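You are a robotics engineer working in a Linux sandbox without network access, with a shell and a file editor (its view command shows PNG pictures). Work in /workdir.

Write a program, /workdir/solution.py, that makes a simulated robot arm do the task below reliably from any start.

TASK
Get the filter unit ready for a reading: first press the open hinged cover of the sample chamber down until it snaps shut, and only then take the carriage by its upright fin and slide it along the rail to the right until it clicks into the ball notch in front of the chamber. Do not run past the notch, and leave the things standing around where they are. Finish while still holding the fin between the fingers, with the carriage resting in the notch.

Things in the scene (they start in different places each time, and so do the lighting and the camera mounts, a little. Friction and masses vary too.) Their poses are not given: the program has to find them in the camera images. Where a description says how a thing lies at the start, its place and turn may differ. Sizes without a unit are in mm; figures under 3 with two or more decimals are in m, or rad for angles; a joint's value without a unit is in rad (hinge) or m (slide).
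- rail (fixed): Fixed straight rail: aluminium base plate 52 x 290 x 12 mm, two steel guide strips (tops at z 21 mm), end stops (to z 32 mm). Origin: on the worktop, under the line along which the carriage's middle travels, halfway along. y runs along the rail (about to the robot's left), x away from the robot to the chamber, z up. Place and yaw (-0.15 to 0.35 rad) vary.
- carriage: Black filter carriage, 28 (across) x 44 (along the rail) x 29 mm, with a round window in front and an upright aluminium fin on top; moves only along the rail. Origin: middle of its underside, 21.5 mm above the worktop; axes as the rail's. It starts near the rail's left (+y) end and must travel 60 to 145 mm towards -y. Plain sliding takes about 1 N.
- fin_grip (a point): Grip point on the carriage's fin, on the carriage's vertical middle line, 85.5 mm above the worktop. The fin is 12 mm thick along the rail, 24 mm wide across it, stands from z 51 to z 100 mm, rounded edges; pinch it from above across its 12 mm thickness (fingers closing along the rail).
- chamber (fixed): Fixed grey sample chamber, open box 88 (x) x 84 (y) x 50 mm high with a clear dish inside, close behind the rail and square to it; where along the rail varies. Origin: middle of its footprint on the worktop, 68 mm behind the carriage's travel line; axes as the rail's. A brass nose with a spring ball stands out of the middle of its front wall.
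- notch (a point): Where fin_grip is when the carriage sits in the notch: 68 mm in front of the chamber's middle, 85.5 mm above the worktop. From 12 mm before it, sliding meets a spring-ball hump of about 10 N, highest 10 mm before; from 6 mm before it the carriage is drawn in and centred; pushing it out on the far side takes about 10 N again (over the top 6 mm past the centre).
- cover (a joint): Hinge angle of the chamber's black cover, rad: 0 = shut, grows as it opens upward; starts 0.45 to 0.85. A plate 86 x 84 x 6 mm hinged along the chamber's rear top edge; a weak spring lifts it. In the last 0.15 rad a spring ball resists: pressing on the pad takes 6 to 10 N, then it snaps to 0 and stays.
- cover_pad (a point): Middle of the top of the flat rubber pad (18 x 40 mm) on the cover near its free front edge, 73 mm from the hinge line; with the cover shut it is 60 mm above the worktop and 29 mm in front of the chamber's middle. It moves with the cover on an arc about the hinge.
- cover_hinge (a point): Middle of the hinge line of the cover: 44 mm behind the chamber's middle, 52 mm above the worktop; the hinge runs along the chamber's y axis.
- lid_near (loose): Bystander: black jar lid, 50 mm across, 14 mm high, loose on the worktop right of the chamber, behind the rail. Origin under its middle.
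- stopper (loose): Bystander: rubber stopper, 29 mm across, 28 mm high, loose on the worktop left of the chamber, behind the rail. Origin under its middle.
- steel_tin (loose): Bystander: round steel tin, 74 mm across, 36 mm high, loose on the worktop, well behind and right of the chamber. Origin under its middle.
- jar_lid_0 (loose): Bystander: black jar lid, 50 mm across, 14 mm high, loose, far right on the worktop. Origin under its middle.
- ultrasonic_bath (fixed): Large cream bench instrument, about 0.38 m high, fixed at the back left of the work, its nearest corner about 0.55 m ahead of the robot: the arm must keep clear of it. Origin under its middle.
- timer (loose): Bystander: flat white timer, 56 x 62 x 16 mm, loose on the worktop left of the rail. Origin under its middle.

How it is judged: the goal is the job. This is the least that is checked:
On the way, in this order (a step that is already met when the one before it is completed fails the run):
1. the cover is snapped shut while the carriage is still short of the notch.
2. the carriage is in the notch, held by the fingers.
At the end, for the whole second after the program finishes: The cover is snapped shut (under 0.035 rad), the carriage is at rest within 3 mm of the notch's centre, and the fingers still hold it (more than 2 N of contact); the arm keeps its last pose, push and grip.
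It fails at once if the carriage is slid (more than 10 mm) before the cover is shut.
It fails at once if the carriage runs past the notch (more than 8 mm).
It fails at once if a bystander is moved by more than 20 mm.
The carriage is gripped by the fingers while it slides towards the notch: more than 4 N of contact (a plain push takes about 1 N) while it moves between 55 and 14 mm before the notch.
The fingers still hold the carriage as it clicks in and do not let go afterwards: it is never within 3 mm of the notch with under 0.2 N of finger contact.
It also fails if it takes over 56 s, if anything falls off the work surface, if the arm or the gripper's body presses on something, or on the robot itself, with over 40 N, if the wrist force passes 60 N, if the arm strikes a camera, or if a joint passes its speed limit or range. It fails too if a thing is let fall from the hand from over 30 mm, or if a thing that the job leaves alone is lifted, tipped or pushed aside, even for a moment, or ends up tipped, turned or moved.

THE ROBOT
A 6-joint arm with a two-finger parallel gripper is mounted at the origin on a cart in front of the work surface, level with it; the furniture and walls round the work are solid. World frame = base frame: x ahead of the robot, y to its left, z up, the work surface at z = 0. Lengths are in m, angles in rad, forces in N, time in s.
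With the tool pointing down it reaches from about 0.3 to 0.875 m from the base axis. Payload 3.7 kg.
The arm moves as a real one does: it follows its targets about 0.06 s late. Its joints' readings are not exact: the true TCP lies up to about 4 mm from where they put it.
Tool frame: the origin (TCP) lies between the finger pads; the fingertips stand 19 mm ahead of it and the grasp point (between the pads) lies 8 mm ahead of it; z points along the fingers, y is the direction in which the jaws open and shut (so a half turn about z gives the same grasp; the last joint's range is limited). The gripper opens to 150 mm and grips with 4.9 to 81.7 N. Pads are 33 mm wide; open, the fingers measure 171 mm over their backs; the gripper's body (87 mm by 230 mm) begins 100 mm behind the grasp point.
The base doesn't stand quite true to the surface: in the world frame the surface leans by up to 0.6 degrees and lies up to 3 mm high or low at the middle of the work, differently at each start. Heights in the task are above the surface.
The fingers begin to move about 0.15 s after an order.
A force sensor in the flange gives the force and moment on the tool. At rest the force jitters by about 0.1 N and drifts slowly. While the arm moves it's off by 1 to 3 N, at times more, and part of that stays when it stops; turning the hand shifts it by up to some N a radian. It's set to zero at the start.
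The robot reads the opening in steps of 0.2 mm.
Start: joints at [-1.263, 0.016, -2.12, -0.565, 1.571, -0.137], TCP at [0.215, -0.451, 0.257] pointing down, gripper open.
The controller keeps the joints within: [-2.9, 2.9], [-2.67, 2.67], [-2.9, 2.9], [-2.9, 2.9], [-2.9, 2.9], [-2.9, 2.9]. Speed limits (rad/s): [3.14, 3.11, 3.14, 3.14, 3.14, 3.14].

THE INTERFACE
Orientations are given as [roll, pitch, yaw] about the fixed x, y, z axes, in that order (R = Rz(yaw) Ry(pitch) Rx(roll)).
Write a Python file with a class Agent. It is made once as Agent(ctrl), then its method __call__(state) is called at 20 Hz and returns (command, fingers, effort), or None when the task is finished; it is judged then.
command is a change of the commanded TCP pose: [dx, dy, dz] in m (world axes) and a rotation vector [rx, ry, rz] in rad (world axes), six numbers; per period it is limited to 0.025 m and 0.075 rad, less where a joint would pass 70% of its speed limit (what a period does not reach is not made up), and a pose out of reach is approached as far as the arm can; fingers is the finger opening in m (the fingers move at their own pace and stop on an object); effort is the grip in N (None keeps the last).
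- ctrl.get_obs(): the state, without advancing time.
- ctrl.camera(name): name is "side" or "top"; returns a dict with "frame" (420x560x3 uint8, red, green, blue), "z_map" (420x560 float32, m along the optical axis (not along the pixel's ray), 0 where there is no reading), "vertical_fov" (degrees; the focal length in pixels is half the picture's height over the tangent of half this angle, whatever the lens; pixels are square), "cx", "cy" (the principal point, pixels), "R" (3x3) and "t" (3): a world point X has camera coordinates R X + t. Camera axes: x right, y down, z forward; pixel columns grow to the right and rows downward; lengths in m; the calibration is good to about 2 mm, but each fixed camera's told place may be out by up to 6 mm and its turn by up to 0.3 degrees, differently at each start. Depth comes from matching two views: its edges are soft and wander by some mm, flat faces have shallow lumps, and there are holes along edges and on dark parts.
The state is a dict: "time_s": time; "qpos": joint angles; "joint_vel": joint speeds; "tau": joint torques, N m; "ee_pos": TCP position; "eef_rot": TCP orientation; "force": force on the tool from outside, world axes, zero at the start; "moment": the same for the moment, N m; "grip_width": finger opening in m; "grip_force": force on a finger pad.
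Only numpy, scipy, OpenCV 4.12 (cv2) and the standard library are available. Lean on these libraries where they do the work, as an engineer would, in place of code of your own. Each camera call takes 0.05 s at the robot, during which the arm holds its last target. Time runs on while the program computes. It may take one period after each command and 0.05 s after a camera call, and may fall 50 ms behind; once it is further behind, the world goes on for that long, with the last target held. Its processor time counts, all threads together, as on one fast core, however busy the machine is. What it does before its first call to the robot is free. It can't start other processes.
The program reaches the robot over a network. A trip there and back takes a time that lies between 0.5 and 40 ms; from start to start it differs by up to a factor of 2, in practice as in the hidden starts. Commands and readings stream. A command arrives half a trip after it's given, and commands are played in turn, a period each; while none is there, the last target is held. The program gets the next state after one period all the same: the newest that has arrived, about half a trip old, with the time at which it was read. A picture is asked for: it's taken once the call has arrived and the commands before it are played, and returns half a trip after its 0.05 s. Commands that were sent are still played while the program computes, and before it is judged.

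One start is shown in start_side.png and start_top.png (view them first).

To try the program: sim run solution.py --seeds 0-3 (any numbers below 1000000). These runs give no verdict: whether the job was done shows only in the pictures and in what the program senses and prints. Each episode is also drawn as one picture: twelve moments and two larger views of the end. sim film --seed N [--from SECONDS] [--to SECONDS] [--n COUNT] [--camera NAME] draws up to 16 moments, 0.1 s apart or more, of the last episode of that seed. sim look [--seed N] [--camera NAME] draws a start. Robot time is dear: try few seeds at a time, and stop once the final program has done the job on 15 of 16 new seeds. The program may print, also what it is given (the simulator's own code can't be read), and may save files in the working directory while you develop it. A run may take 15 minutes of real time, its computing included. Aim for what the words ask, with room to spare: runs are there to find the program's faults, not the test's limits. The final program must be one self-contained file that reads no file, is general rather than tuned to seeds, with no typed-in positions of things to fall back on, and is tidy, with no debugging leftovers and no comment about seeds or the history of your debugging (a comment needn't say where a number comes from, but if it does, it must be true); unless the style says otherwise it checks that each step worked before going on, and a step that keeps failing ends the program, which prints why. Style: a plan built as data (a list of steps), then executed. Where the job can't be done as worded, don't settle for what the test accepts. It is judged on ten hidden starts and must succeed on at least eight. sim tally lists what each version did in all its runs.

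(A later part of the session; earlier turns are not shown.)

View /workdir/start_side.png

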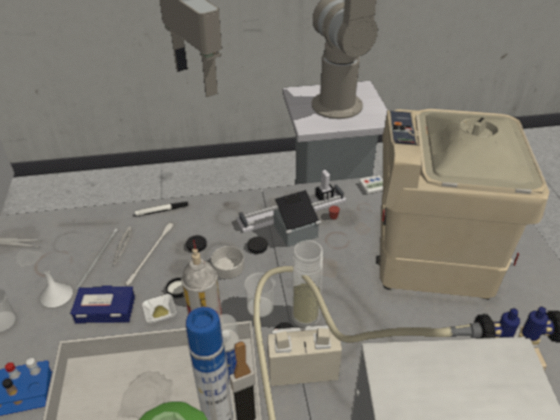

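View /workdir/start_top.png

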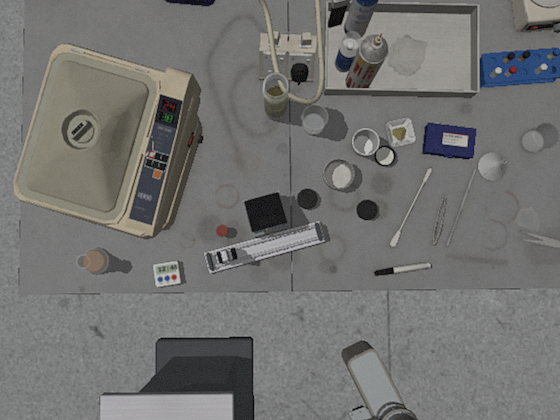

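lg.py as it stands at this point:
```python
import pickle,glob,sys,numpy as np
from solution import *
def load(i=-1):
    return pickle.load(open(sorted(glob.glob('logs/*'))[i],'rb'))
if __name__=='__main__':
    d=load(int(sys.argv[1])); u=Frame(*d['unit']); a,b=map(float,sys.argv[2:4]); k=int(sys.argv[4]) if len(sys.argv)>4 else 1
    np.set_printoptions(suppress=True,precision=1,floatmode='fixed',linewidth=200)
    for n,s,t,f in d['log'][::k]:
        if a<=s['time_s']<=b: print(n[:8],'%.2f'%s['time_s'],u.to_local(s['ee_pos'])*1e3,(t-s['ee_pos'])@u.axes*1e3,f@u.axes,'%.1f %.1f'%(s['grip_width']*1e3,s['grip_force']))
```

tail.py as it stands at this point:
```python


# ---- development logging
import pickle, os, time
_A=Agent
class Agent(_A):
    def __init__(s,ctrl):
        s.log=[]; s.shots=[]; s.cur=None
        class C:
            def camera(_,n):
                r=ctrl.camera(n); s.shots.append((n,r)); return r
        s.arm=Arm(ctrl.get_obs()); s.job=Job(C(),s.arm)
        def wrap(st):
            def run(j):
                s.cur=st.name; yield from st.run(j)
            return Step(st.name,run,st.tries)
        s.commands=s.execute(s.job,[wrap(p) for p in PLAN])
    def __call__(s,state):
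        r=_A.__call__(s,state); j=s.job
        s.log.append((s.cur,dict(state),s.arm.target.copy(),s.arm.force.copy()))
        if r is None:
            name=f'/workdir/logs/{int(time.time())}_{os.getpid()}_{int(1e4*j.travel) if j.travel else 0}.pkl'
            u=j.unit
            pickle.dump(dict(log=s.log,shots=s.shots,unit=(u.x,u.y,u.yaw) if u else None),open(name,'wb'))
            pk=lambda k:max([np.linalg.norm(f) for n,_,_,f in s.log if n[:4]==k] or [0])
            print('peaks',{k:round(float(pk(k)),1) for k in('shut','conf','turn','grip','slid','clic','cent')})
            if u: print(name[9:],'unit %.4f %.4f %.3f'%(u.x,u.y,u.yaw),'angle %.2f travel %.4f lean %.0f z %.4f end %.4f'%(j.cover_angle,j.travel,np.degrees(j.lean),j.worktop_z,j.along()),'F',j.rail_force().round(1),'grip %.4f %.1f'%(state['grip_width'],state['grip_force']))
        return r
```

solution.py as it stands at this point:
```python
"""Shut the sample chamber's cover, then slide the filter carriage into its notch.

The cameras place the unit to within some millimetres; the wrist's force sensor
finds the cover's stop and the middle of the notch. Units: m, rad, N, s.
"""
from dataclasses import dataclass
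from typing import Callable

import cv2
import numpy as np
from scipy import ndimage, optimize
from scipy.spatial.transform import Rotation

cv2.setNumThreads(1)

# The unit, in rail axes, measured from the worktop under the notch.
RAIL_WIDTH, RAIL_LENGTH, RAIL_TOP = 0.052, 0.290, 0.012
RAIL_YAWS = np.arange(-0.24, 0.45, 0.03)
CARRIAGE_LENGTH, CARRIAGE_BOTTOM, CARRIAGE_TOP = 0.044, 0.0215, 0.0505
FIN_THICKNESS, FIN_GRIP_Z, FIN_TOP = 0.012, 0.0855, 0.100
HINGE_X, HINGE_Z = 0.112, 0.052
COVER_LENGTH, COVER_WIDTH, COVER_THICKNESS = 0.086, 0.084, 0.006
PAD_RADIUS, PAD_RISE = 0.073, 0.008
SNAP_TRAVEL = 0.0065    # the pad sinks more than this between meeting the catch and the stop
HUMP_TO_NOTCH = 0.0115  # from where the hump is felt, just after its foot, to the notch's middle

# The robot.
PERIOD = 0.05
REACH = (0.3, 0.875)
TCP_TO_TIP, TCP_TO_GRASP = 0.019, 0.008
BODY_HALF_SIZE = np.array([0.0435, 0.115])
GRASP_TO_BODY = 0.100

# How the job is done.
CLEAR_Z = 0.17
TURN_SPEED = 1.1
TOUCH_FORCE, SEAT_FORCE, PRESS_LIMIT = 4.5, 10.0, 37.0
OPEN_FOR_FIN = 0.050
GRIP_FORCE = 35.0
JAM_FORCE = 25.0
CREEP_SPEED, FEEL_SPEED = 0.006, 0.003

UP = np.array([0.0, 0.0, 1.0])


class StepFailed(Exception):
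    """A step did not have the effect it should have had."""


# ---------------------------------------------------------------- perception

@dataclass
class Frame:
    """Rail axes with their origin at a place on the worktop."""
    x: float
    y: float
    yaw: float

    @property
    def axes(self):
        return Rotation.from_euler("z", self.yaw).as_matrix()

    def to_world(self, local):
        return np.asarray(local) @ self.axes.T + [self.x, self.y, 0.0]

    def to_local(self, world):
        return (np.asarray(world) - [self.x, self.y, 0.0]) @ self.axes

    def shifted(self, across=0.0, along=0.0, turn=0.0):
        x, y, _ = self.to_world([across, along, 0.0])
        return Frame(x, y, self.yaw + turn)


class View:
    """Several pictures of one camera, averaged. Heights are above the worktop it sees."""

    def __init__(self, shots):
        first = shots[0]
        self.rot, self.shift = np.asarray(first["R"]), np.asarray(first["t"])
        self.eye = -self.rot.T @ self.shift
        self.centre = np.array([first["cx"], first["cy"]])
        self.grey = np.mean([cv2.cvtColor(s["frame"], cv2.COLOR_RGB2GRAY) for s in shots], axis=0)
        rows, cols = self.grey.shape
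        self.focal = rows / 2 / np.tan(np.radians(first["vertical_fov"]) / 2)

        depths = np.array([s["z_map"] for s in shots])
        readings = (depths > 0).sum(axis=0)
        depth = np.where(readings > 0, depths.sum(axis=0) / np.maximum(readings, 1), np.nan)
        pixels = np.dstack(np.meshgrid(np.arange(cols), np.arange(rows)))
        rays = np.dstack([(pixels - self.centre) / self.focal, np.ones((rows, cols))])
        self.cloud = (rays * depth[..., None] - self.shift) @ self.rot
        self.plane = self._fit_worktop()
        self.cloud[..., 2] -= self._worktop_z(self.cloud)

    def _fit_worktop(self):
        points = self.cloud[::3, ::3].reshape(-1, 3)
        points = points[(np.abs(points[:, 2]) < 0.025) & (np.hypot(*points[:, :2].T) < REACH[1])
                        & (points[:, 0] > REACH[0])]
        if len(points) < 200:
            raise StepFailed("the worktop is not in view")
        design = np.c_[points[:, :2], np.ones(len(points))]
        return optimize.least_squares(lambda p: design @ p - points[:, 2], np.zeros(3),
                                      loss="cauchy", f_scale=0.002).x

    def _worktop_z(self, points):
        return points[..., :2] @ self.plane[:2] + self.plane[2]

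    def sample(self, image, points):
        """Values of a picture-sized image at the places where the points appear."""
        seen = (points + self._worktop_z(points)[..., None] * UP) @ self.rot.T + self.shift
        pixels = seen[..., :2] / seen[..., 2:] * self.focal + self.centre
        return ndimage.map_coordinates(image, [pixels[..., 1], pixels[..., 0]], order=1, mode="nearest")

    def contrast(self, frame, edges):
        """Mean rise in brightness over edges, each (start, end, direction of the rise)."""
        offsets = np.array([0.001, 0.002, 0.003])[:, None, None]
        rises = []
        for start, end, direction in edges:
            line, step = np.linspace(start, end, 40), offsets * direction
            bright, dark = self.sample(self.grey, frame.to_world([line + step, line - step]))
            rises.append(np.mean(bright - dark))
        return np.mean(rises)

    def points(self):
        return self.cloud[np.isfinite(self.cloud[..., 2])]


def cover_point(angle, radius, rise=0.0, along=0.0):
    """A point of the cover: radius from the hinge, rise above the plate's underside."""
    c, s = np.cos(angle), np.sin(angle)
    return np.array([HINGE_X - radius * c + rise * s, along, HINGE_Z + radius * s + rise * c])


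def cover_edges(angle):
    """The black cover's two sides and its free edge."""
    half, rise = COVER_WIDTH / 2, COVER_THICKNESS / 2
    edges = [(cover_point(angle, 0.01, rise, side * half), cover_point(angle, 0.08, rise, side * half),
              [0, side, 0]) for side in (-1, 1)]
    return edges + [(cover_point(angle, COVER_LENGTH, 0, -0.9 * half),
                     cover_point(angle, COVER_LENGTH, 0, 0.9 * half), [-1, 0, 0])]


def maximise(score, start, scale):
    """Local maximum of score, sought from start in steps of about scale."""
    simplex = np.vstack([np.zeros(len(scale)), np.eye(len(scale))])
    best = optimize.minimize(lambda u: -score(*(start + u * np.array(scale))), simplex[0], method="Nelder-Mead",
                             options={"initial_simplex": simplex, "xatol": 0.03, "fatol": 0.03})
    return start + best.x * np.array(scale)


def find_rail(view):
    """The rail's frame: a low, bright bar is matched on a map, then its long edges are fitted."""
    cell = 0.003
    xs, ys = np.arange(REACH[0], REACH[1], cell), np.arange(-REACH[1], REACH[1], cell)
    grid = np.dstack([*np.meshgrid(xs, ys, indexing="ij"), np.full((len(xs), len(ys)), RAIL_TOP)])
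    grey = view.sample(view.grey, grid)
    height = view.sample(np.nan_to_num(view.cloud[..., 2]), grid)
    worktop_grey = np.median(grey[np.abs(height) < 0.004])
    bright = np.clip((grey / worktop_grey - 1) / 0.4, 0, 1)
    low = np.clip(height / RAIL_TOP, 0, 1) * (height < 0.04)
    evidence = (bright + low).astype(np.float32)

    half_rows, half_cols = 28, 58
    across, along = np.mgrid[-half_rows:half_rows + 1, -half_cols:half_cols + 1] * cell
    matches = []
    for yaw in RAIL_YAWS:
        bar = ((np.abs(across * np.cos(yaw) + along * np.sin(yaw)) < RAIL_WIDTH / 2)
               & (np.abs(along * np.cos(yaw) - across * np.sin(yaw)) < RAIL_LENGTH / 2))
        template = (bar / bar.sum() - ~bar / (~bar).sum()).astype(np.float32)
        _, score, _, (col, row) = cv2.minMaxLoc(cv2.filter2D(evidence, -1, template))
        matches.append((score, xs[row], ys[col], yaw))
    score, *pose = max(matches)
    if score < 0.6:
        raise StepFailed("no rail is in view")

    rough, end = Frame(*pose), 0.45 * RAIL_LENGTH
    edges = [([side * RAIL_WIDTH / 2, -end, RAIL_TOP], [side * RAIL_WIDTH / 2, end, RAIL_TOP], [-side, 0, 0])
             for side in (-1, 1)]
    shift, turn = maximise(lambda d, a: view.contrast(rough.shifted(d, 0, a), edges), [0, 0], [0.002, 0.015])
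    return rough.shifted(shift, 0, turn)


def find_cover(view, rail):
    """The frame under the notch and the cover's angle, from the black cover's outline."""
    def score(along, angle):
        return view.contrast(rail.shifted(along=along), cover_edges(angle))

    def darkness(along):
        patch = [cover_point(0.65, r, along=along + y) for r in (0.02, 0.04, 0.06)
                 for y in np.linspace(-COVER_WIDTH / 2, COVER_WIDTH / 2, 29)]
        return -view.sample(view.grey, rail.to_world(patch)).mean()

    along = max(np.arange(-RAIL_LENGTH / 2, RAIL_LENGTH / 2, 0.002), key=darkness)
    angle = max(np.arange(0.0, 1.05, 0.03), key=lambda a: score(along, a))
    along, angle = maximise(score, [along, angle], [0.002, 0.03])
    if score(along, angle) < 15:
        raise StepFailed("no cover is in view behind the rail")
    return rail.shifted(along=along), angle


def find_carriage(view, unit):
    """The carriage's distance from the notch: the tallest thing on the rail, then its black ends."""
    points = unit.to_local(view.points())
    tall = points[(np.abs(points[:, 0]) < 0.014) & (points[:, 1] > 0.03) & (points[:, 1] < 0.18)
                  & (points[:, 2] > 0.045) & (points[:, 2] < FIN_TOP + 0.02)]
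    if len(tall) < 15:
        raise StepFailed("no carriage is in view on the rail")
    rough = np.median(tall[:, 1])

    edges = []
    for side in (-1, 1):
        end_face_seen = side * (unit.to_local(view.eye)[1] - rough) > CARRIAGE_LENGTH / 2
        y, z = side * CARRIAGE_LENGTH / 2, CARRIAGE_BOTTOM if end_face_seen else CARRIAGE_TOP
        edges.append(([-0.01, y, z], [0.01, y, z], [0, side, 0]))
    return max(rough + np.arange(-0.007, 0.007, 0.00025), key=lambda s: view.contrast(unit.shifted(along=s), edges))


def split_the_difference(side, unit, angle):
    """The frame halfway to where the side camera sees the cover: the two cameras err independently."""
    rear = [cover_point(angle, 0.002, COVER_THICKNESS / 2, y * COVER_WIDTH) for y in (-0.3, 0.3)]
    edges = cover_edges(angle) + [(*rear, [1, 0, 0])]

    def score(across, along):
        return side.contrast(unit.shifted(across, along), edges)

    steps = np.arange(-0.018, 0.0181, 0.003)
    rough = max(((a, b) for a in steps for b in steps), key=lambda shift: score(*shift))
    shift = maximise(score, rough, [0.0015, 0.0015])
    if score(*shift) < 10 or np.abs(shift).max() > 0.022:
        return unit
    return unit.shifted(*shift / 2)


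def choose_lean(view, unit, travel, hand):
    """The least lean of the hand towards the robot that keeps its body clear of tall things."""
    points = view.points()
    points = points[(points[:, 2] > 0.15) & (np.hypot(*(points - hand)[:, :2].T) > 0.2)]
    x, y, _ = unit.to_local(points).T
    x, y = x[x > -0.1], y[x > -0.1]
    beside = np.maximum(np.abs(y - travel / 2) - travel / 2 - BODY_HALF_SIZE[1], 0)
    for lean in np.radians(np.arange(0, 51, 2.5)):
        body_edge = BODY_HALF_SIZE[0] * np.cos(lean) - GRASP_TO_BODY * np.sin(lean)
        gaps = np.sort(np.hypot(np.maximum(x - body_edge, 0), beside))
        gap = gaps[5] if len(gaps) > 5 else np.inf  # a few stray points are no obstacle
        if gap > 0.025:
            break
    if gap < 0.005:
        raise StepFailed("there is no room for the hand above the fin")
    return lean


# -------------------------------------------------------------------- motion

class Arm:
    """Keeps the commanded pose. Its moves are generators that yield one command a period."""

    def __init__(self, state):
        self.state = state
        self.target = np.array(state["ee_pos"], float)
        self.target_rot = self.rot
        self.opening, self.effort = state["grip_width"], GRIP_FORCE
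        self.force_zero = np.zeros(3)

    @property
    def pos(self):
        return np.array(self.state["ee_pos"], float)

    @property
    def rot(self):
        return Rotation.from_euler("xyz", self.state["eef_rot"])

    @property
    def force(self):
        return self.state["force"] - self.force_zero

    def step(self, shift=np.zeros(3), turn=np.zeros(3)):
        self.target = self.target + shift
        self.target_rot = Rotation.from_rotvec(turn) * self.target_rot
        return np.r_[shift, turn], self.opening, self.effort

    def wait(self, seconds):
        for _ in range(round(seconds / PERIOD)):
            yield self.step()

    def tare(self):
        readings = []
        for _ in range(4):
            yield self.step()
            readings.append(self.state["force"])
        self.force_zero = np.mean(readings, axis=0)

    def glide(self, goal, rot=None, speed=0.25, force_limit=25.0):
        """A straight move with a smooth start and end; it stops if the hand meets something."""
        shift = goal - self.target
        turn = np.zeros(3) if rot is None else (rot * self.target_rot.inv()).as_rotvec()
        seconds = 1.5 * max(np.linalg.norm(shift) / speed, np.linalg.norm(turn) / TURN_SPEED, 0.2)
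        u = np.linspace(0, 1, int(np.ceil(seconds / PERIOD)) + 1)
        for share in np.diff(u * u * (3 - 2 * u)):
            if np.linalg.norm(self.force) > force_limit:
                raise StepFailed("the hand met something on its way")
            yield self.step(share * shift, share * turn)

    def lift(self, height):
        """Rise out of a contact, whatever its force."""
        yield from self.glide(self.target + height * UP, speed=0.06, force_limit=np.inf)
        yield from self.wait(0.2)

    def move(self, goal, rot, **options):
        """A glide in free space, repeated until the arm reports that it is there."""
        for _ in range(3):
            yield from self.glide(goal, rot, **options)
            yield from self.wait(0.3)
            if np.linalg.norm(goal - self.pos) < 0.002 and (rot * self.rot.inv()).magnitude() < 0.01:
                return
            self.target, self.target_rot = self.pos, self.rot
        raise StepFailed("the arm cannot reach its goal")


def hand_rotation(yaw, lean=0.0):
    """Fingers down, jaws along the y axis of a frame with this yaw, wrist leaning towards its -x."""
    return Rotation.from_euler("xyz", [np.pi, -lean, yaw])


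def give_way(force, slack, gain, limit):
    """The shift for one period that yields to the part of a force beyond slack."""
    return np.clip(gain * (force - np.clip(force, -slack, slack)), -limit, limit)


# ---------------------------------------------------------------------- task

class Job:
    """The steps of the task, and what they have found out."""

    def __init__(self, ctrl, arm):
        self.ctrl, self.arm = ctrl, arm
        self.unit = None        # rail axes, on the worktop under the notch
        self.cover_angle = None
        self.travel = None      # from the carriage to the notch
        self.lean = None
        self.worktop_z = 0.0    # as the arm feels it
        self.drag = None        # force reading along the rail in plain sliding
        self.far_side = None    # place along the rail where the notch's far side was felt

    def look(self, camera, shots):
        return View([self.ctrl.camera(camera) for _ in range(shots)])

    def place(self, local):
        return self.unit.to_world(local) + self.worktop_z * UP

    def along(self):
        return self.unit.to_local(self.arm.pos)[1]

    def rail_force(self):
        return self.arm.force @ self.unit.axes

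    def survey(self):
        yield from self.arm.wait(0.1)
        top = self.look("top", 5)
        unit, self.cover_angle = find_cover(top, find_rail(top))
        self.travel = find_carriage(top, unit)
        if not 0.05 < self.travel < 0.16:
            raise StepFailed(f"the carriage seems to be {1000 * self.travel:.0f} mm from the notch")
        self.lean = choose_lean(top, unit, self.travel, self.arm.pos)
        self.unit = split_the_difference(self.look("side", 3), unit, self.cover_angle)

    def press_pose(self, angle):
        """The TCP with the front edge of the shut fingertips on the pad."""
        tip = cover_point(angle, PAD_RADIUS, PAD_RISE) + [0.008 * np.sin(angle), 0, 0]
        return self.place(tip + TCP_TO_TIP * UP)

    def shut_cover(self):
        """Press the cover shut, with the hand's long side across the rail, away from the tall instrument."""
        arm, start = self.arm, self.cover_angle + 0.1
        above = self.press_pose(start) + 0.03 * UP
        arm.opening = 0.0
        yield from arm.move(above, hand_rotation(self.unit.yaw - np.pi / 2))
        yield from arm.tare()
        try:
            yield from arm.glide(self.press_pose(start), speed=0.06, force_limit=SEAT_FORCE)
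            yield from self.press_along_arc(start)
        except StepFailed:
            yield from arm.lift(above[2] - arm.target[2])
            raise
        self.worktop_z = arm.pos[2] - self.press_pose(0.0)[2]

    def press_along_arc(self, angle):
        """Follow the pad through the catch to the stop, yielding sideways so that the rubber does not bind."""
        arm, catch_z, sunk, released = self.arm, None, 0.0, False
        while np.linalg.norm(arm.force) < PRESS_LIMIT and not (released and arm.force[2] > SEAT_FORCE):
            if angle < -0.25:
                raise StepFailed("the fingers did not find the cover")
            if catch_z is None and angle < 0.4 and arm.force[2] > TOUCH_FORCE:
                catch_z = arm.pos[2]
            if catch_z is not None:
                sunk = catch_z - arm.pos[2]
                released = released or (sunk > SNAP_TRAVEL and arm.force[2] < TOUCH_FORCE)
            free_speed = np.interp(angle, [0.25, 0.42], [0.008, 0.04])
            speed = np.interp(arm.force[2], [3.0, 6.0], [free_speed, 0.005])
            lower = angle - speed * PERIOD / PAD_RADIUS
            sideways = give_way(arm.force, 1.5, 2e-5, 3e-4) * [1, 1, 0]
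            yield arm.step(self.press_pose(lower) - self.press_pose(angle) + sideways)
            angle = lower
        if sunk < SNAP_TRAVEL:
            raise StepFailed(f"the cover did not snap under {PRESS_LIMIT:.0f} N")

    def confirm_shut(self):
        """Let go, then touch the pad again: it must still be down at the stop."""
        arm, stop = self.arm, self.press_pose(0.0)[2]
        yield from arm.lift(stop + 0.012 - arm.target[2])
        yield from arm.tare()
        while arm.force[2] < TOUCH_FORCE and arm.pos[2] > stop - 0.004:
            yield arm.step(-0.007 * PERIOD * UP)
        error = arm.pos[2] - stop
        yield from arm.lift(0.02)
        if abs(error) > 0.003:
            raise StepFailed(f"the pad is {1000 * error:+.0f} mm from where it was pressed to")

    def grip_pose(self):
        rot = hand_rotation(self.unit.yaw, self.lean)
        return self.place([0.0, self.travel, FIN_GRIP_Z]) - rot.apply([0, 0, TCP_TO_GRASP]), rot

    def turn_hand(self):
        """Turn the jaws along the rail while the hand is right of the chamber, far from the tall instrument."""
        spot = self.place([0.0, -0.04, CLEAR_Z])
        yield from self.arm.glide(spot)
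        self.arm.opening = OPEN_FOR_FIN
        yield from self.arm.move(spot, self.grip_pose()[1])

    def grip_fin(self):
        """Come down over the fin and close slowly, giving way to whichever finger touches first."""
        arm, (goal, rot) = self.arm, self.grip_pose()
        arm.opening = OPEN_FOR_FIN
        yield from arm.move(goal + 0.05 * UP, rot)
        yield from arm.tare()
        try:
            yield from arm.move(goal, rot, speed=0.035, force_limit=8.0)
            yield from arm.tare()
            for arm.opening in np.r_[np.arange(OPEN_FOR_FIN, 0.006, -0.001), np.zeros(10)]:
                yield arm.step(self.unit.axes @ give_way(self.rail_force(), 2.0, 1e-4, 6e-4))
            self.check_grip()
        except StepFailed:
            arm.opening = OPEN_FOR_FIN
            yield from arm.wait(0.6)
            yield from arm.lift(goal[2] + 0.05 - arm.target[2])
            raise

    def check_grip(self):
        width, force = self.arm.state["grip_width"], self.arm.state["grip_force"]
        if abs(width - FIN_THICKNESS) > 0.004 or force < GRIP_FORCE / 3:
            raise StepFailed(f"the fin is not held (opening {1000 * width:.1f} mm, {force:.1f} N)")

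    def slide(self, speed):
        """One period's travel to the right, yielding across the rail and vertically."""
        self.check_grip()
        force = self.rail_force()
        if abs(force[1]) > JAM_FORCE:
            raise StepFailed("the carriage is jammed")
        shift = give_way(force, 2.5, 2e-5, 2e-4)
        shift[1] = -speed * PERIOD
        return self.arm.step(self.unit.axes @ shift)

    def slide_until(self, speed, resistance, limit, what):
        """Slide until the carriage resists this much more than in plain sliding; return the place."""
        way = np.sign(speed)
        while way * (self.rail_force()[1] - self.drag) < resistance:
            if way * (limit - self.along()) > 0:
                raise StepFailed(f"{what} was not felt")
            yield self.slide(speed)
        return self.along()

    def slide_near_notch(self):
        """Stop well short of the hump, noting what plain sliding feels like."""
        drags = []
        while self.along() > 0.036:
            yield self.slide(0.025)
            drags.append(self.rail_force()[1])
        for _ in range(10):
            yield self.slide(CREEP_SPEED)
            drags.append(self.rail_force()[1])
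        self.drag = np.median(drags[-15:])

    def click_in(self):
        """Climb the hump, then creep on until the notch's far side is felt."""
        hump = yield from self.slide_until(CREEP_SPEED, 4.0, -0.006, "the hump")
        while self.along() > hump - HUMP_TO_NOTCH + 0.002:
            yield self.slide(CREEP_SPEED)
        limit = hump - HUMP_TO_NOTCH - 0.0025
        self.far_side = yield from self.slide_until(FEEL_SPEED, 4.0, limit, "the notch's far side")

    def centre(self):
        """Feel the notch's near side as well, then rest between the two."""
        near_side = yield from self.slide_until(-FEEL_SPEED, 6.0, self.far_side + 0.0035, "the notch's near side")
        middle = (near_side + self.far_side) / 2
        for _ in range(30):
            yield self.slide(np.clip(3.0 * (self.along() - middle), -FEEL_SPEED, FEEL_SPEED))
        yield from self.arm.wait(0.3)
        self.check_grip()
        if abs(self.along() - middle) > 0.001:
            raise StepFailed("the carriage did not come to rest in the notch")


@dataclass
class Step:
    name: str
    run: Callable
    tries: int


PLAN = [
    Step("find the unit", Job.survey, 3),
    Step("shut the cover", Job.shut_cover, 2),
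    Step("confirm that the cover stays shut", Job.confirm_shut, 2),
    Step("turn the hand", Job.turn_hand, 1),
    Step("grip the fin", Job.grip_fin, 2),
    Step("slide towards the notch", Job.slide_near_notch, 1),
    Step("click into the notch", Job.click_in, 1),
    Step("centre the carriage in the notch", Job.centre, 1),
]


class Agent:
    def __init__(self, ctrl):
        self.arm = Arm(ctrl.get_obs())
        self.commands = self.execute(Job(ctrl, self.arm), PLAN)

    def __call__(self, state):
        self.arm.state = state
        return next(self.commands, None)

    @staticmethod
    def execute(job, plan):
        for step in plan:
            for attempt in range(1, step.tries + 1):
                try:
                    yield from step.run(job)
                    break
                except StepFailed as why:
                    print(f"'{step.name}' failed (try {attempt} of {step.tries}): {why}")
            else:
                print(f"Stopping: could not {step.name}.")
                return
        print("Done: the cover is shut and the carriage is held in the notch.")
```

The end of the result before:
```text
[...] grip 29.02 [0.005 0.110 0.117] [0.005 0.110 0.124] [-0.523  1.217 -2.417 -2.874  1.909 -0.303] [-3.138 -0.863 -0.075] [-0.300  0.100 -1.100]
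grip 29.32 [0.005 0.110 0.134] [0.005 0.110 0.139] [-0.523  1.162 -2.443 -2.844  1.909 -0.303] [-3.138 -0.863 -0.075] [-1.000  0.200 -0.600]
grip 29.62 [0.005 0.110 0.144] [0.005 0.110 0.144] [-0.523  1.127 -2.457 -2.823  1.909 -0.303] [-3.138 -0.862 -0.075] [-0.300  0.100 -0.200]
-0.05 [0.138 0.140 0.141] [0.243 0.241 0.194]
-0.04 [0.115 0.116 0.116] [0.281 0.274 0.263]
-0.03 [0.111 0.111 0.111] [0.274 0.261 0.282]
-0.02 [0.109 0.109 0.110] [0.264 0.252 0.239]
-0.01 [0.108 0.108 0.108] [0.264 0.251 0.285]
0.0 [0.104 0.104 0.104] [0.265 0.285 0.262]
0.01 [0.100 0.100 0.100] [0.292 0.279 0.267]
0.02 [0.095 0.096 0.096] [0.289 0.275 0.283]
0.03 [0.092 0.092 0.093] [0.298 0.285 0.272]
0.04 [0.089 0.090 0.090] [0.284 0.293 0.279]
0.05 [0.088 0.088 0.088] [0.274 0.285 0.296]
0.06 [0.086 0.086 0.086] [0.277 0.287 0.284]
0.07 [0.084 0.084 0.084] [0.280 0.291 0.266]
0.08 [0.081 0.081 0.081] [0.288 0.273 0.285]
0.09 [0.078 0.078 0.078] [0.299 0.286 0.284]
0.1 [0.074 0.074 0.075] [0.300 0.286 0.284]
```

```bash
cd /workdir; cat > t4.py <<'E'
from lg import *
np.set_printoptions(suppress=True,precision=0,linewidth=200)
fs=sorted(glob.glob('logs/*')); ims=[]
for f in [x for x in fs if x.endswith(('_1140.pkl','_863.pkl','_1196.pkl'))]:
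    d=pickle.load(open(f,'rb')); top=View([r for _,r in d['shots'][:5]]); u,a0=find_cover(top,find_rail(top)); s=find_carriage(top,u)
    P=top.points(); fin=u.to_world([0,s,FIN_GRIP_Z]); P=P[(P[:,2]>.1)&(np.hypot(*(P-fin)[:,:2].T)<.2)&(P[:,1]>fin[1]+.03)]
    print(f,fin*1e3)
    for ext in (0,1):
        Q=P
        if ext:
            r=P-top.eye; r/=-r[:,2:]; Q=np.vstack([P+r*k for k in np.arange(0,.2,.01)])
        g=[]
        for lean in np.radians(np.arange(0,51,5)):
            q=hand_rotation(u.yaw,lean).inv().apply(Q-fin)
            e=np.c_[np.abs(q[:,:2])-BODY_HALF_SIZE,q[:,2]+.1]
            g.append(np.sort(np.linalg.norm(np.maximum(e,0),axis=1))[3]*1e3)
        print(np.array(g))
    im=np.full((400,400,3),255,np.uint8)
    for v,c in((top,(255,0,0)),(View([r for _,r in d['shots'][5:8]]),(0,0,255))):
        B=v.points(); B=B[(abs(B[:,0]-.57)<.02)&(abs(B[:,1])<.1)&(B[:,2]>0)&(B[:,2]<.39)]
        for p in B: cv2.circle(im,(int(200-p[1]*2000*.99),int(399-p[2]*1000)),1,c)
        B=v.points(); B=B[(abs(B[:,1]-.0)<.015)&(abs(B[:,0]-.55)<.1)&(B[:,2]>0)&(B[:,2]<.39)]
        if v is top:
            for p in B: cv2.circle(im,(int(100+(p[0]-.55)*2000*.99),int(399-p[2]*1000)),1,(0,160,0))
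    ims.append(im)
cv2.imwrite('a.png',np.hstack(ims))
# kinematics fit
S=[s for f in fs[-8:] for n,s,t,_ in pickle.load(open(f,'rb'))['log'][::10]]
q=np.array([s['qpos'] for s in S]); p=np.array([s['ee_pos'] for s in S]); z=np.array([Rotation.from_euler('xyz',s['eef_rot']).apply(UP) for s in S])
def feats(q,z):
    er=np.c_[np.cos(q[:,0]),np.sin(q[:,0]),0*q[:,0]]; et=np.c_[-er[:,1],er[:,0],er[:,2]]; ez=np.tile(UP,(len(q),1))
    F=[ez,et,z]
    for a in (q[:,1],q[:,1]-q[:,2],q[:,1]-q[:,2]+q[:,3]):
        s,c=np.sin(a)[:,None],np.cos(a)[:,None]; F.append(s*er+c*ez)
    return np.stack(F,-1)
A=feats(q,z).reshape(-1,6); k,res=np.linalg.lstsq(A,p.ravel(),rcond=None)[:2]; print(k*1e3,res)
def ik(pos,zz):
    w=pos-k[2]*zz; q1=np.arctan2(w[1],w[0])-np.arcsin(k[1]/np.hypot(*w[:2])); er=np.array([np.cos(q1),np.sin(q1),0])
    a=np.arctan2(-zz[2],-zz@er); a=np.arctan2(-zz[2],zz@er)
    r=w@er-k[5]*np.sin(a); h=w[2]-k[0]-k[5]*np.cos(a)
    e=np.arccos((r*r+h*h-k[3]**2-k[4]**2)/(2*k[3]*k[4])); q2=np.arctan2(r,h)-np.arctan2(k[4]*np.sin(e),k[3]+k[4]*np.cos(e))
    return q2,-e,a-q2-e
np.set_printoptions(precision=2)
for x,y in((.556,-.141),(.53,-.11),(.5,-.11),(.56,-.11),(.52,-.2)):
    print(x,y,np.array([ik(np.array([x,y,.0855])-.008*zz,zz)[2] for zz in [hand_rotation(-.08,l).apply(UP) for l in np.radians(np.arange(0,51,5))]]))
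E
python3 t4.py
```

View /workdir/a.png

```text
logs/1799224568_1355_863.pkl [ 488. -116.   85.]
[ 0.  1. 12. 24. 34. 42. 51. 60. 69. 78. 86.]
[ 0.  0.  8. 17. 25. 34. 43. 53. 62. 71. 80.]
logs/1799224742_1504_1140.pkl [ 555. -143.   86.]
[ 0.  0.  0.  0.  0.  0.  1.  5. 13. 19. 28.]
[ 0.  0.  0.  0.  0.  0.  0.  3.  8. 14. 19.]
logs/1799224745_1505_1196.pkl [ 467. -152.   86.]
[ 21.  32.  41.  50.  57.  64.  72.  80.  88.  96. 105.]
[ 21.  32.  41.  49.  56.  64.  72.  80.  88.  96. 105.]
[275.  68. 258. 416. 327. 213.] [0.]
0.556 -0.141 [-1.07 -1.26 -1.45 -1.66 -1.87 -2.08 -2.3  -2.5  -2.68 -2.84 -2.98]
0.53 -0.11 [-1.13 -1.32 -1.53 -1.75 -1.98 -2.21 -2.44 -2.66 -2.85 -3.01 -3.14]
0.5 -0.11 [-1.18 -1.38 -1.6  -1.83 -2.08 -2.34 -2.59 -2.82 -3.01 -3.17 -3.29]
0.56 -0.11 [-1.08 -1.27 -1.46 -1.67 -1.89 -2.11 -2.32 -2.53 -2.71 -2.87 -3.01]
0.52 -0.2 [-1.1  -1.28 -1.47 -1.67 -1.88 -2.09 -2.3  -2.51 -2.69 -2.85 -2.99]
```

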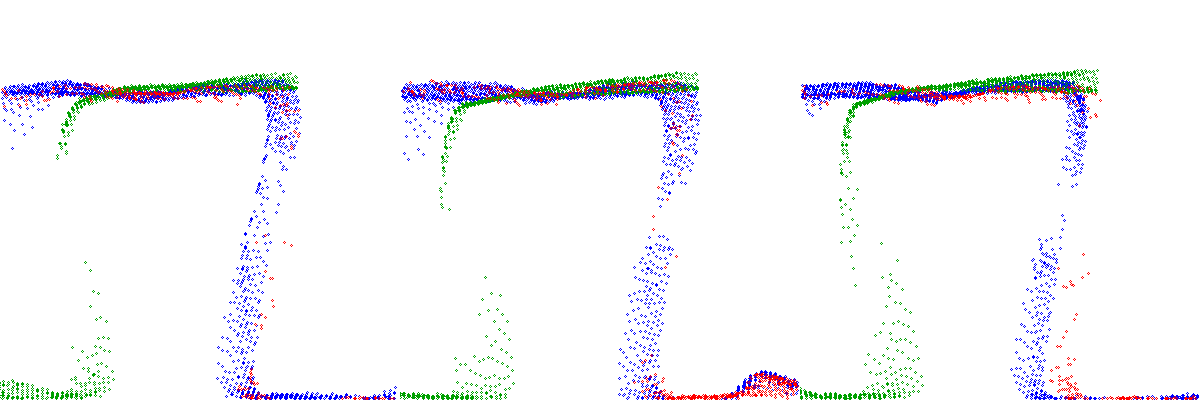

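```bash
cd /workdir; python3 - <<'E'
s=open('solution.py').read()
a=s.index("def choose_lean("); b=s.index("# -------------------------------------------------------------------- motion")
s=s[:a]+'''def choose_grip(view, unit, travel):
    """Place along the rail and lean of the hand that keep the gripper's body clear of tall things.

    The hand leans towards the robot no more than it must. If that is not enough it also stands
    a little to the right of the fin, which the closing fingers then draw to their middle.
    """
    points = view.points()
    near = np.hypot(*(points - unit.to_world([0, travel, 0]))[:, :2].T) < 0.2
    tall = points[near & (points[:, 2] > 0.14)]
    rays = (tall - view.eye) / (view.eye[2] - tall[:, 2:])
    solid = np.vstack([tall + drop * rays for drop in np.arange(0, 0.15, 0.015)])  # with what they hide

    def gap(along, lean):
        local = hand_rotation(unit.yaw, lean).inv().apply(solid - unit.to_world([0, along, FIN_GRIP_Z]))
        outside = np.c_[np.abs(local[:, :2]) - BODY_HALF_SIZE, local[:, 2] + GRASP_TO_BODY]
        gaps = np.linalg.norm(np.maximum(outside, 0), axis=1)
        return np.partition(gaps, 5)[5] if len(gaps) > 5 else np.inf  # a few stray points are no obstacle

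    options = [(travel, lean) for lean in np.linspace(0, MAX_LEAN, 8)]
    options += [(travel - draw, MAX_LEAN) for draw in np.arange(0.005, 0.036, 0.005)
                if travel - draw > LAST_GRIP_PLACE]
    for option in options:
        if gap(*option) > BODY_CLEARANCE:
            return option
    if gap(*options[-1]) < 0.003:
        raise StepFailed("there is no room for the hand above the fin")
    return options[-1]


'''+s[b:]
# hand_rotation belongs with the geometry helpers
h=s[s.index("def hand_rotation("):s.index("def give_way(")]
s=s.replace(h,"").replace("def choose_grip(",h+"def choose_grip(")
s=s.replace("self.lean = choose_lean(top, unit, self.travel, self.arm.pos)","self.grip_at, self.lean = choose_grip(top, unit, self.travel)")
s=s.replace("        self.lean = None\n","        self.grip_at = None     # place of the hand along the rail when it takes the fin\n        self.lean = None\n")
s=s.replace("self.place([0.0, self.travel, FIN_GRIP_Z])","self.place([0.0, self.grip_at, FIN_GRIP_Z])")
s=s.replace("        self.arm.opening = OPEN_FOR_FIN\n","")
a=s.index("    def grip_fin(self):"); b=s.index("    def check_grip(self):")
s=s[:a]+'''    def grip_fin(self):
        """Come down over the fin, fingers first, and close slowly, giving way if a finger meets resistance."""
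        arm, (goal, rot) = self.arm, self.grip_pose()
        above = goal - rot.apply([0, 0, 0.055])
        arm.opening = wide = OPEN_FOR_FIN + 2 * (self.travel - self.grip_at)
        yield from arm.move(above, rot, speed=0.15)
        yield from arm.tare()
        try:
            yield from arm.move(goal, rot, speed=0.04, force_limit=8.0)
            yield from arm.tare()
            for opening in np.r_[np.arange(wide, 0.006, -0.001), np.zeros(10)]:
                arm.opening = opening
                yield arm.step(self.unit.axes @ give_way(self.rail_force(), 3.0, 3e-5, 6e-4))
            self.check_grip()
        except StepFailed:
            arm.opening = wide
            yield from arm.wait(0.6)
            yield from arm.glide(above, speed=0.06, force_limit=np.inf)
            raise

'''+s[b:]
s=s.replace('''        yield from self.arm.glide(spot)
''','''        yield from self.arm.glide(spot)
        self.arm.opening = OPEN_FOR_FIN
''')
s=s.replace("OPEN_FOR_FIN = 0.050\n","""BODY_CLEARANCE = 0.020
MAX_LEAN = np.radians(35)  # much more would take the wrist to the end of its range
LAST_GRIP_PLACE = 0.068    # the fin is firmly held at least this far before the notch, if it starts further off
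OPEN_FOR_FIN = 0.050
""")
open('solution.py','w').write(s)
t=open('tail.py').read().replace("'F',j.rail","'draw %.3f'%(j.travel-j.grip_at),'q4 %.2f'%min(x[1]['qpos'][3] for x in s.log),'F',j.rail")
open('tail.py','w').write(t)
E
cat > t5.py <<'E'
from lg import *
import time
for f in sorted(glob.glob('logs/*'))[-11:]:
    d=pickle.load(open(f,'rb')); top=View([r for _,r in d['shots'][:5]]); u,a0=find_cover(top,find_rail(top)); s=find_carriage(top,u)
    t=time.time(); g=choose_grip(top,u,s); t=time.time()-t
    L=[(x[1]['time_s'],x[1]['grip_width'],x[1]['ee_pos'][2],x[3].round(1)) for x in d['log'] if x[0][:4]=='grip']
    print(f,u.to_world([0,s,0]).round(3),round(s-g[0],3),np.degrees(g[1]),round(t,3),max(L,key=lambda l:np.linalg.norm(l[3])))
E
python3 t5.py; cat solution.py tail.py > dev.py; sim run dev.py --seeds 10-10
```

```text
logs/1799224565_1354_858.pkl [ 0.539 -0.231  0.   ] 0.0 0.0 0.01 (13.4917, 0.046003999999999996, np.float64(0.1618528796626654), array([-13.4,  -0. ,  -0.2]))
logs/1799224568_1355_863.pkl [ 0.488 -0.116  0.   ] 0.0 20.0 0.014 (14.3333, 0.046003999999999996, np.float64(0.14366029638677874), array([ 0.8,  5. , -0.2]))
logs/1799224568_1356_1095.pkl [ 0.446 -0.157  0.   ] 0.0 0.0 0.007 (13.2833, 0.046003999999999996, np.float64(0.15508912185978643), array([ 3.4,  9.3, -0.1]))
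logs/1799224608_1436_858.pkl [ 0.539 -0.231  0.   ] 0.0 0.0 0.007 (11.2917, 0.046003999999999996, np.float64(0.1712638712460874), array([-13.1,  -2.1,   0.4]))
logs/1799224609_1437_1095.pkl [ 0.446 -0.157  0.   ] 0.0 0.0 0.007 (11.3333, 0.046003999999999996, np.float64(0.15313931332957237), array([2.3, 9.8, 0.2]))
logs/1799224742_1504_1140.pkl [ 0.555 -0.143  0.   ] 0.02 35.0 0.023 (15.7667, 0.049909999999999996, np.float64(0.1601941006182951), array([ 1.9, -5.4,  0.8]))
logs/1799224744_1508_779.pkl [ 0.511 -0.241  0.   ] 0.0 0.0 0.01 (15.2167, 0.049909999999999996, np.float64(0.17022020220544054), array([ 0.8, -7.7,  1.4]))
logs/1799224745_1505_1196.pkl [ 0.467 -0.152  0.   ] 0.0 0.0 0.009 (15.0333, 0.049909999999999996, np.float64(0.16824308003821045), array([ 1.7, -4.5, -1. ]))
logs/1799224746_1506_690.pkl [ 0.514 -0.24   0.   ] 0.0 0.0 0.008 (15.9583, 0.049909999999999996, np.float64(0.1542617730568172), array([ 4.9, -0.9, -0.1]))
logs/1799224764_1536_989.pkl [ 0.472 -0.183  0.   ] 0.0 0.0 0.008 (15.1083, 0.049909999999999996, np.float64(0.17000611272669044), array([ 2.4, -2.5,  1.6]))
logs/1799224767_1544_1143.pkl [ 0.529 -0.194  0.   ] 0.0 0.0 0.006 (16.0, 0.049909999999999996, np.float64(0.15600550192728196), array([-5.5, -2.4,  2.2]))
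seed 10: ran (38.39 s, 0.25 s of it while the program computed)
  peaks (forces smoothed over 0.04 s; joint_speed as a share of its limit): {'wrist_N': 27.69, 'joint_speed': 0.34}
  printed:
    Done: the cover is shut and the carriage is held in the notch.
    peaks {'shut': 27.7, 'conf': 13.2, 'turn': 4.0, 'grip': 5.4, 'slid': 4.6, 'clic': 13.9, 'cent': 8.4}
    logs/1799224894_1681_1140.pkl unit 0.5472 -0.2550 -0.076 angle 0.57 travel 0.1141 lean 35 z 0.0032 end -0.0059 draw 0.020 q4 -2.46 F [-3.6 -2.3  3.9] grip 0.0119 35.0
seed 10 drawn, picture: /workdir/pics/film_21_10.png
1 run
```

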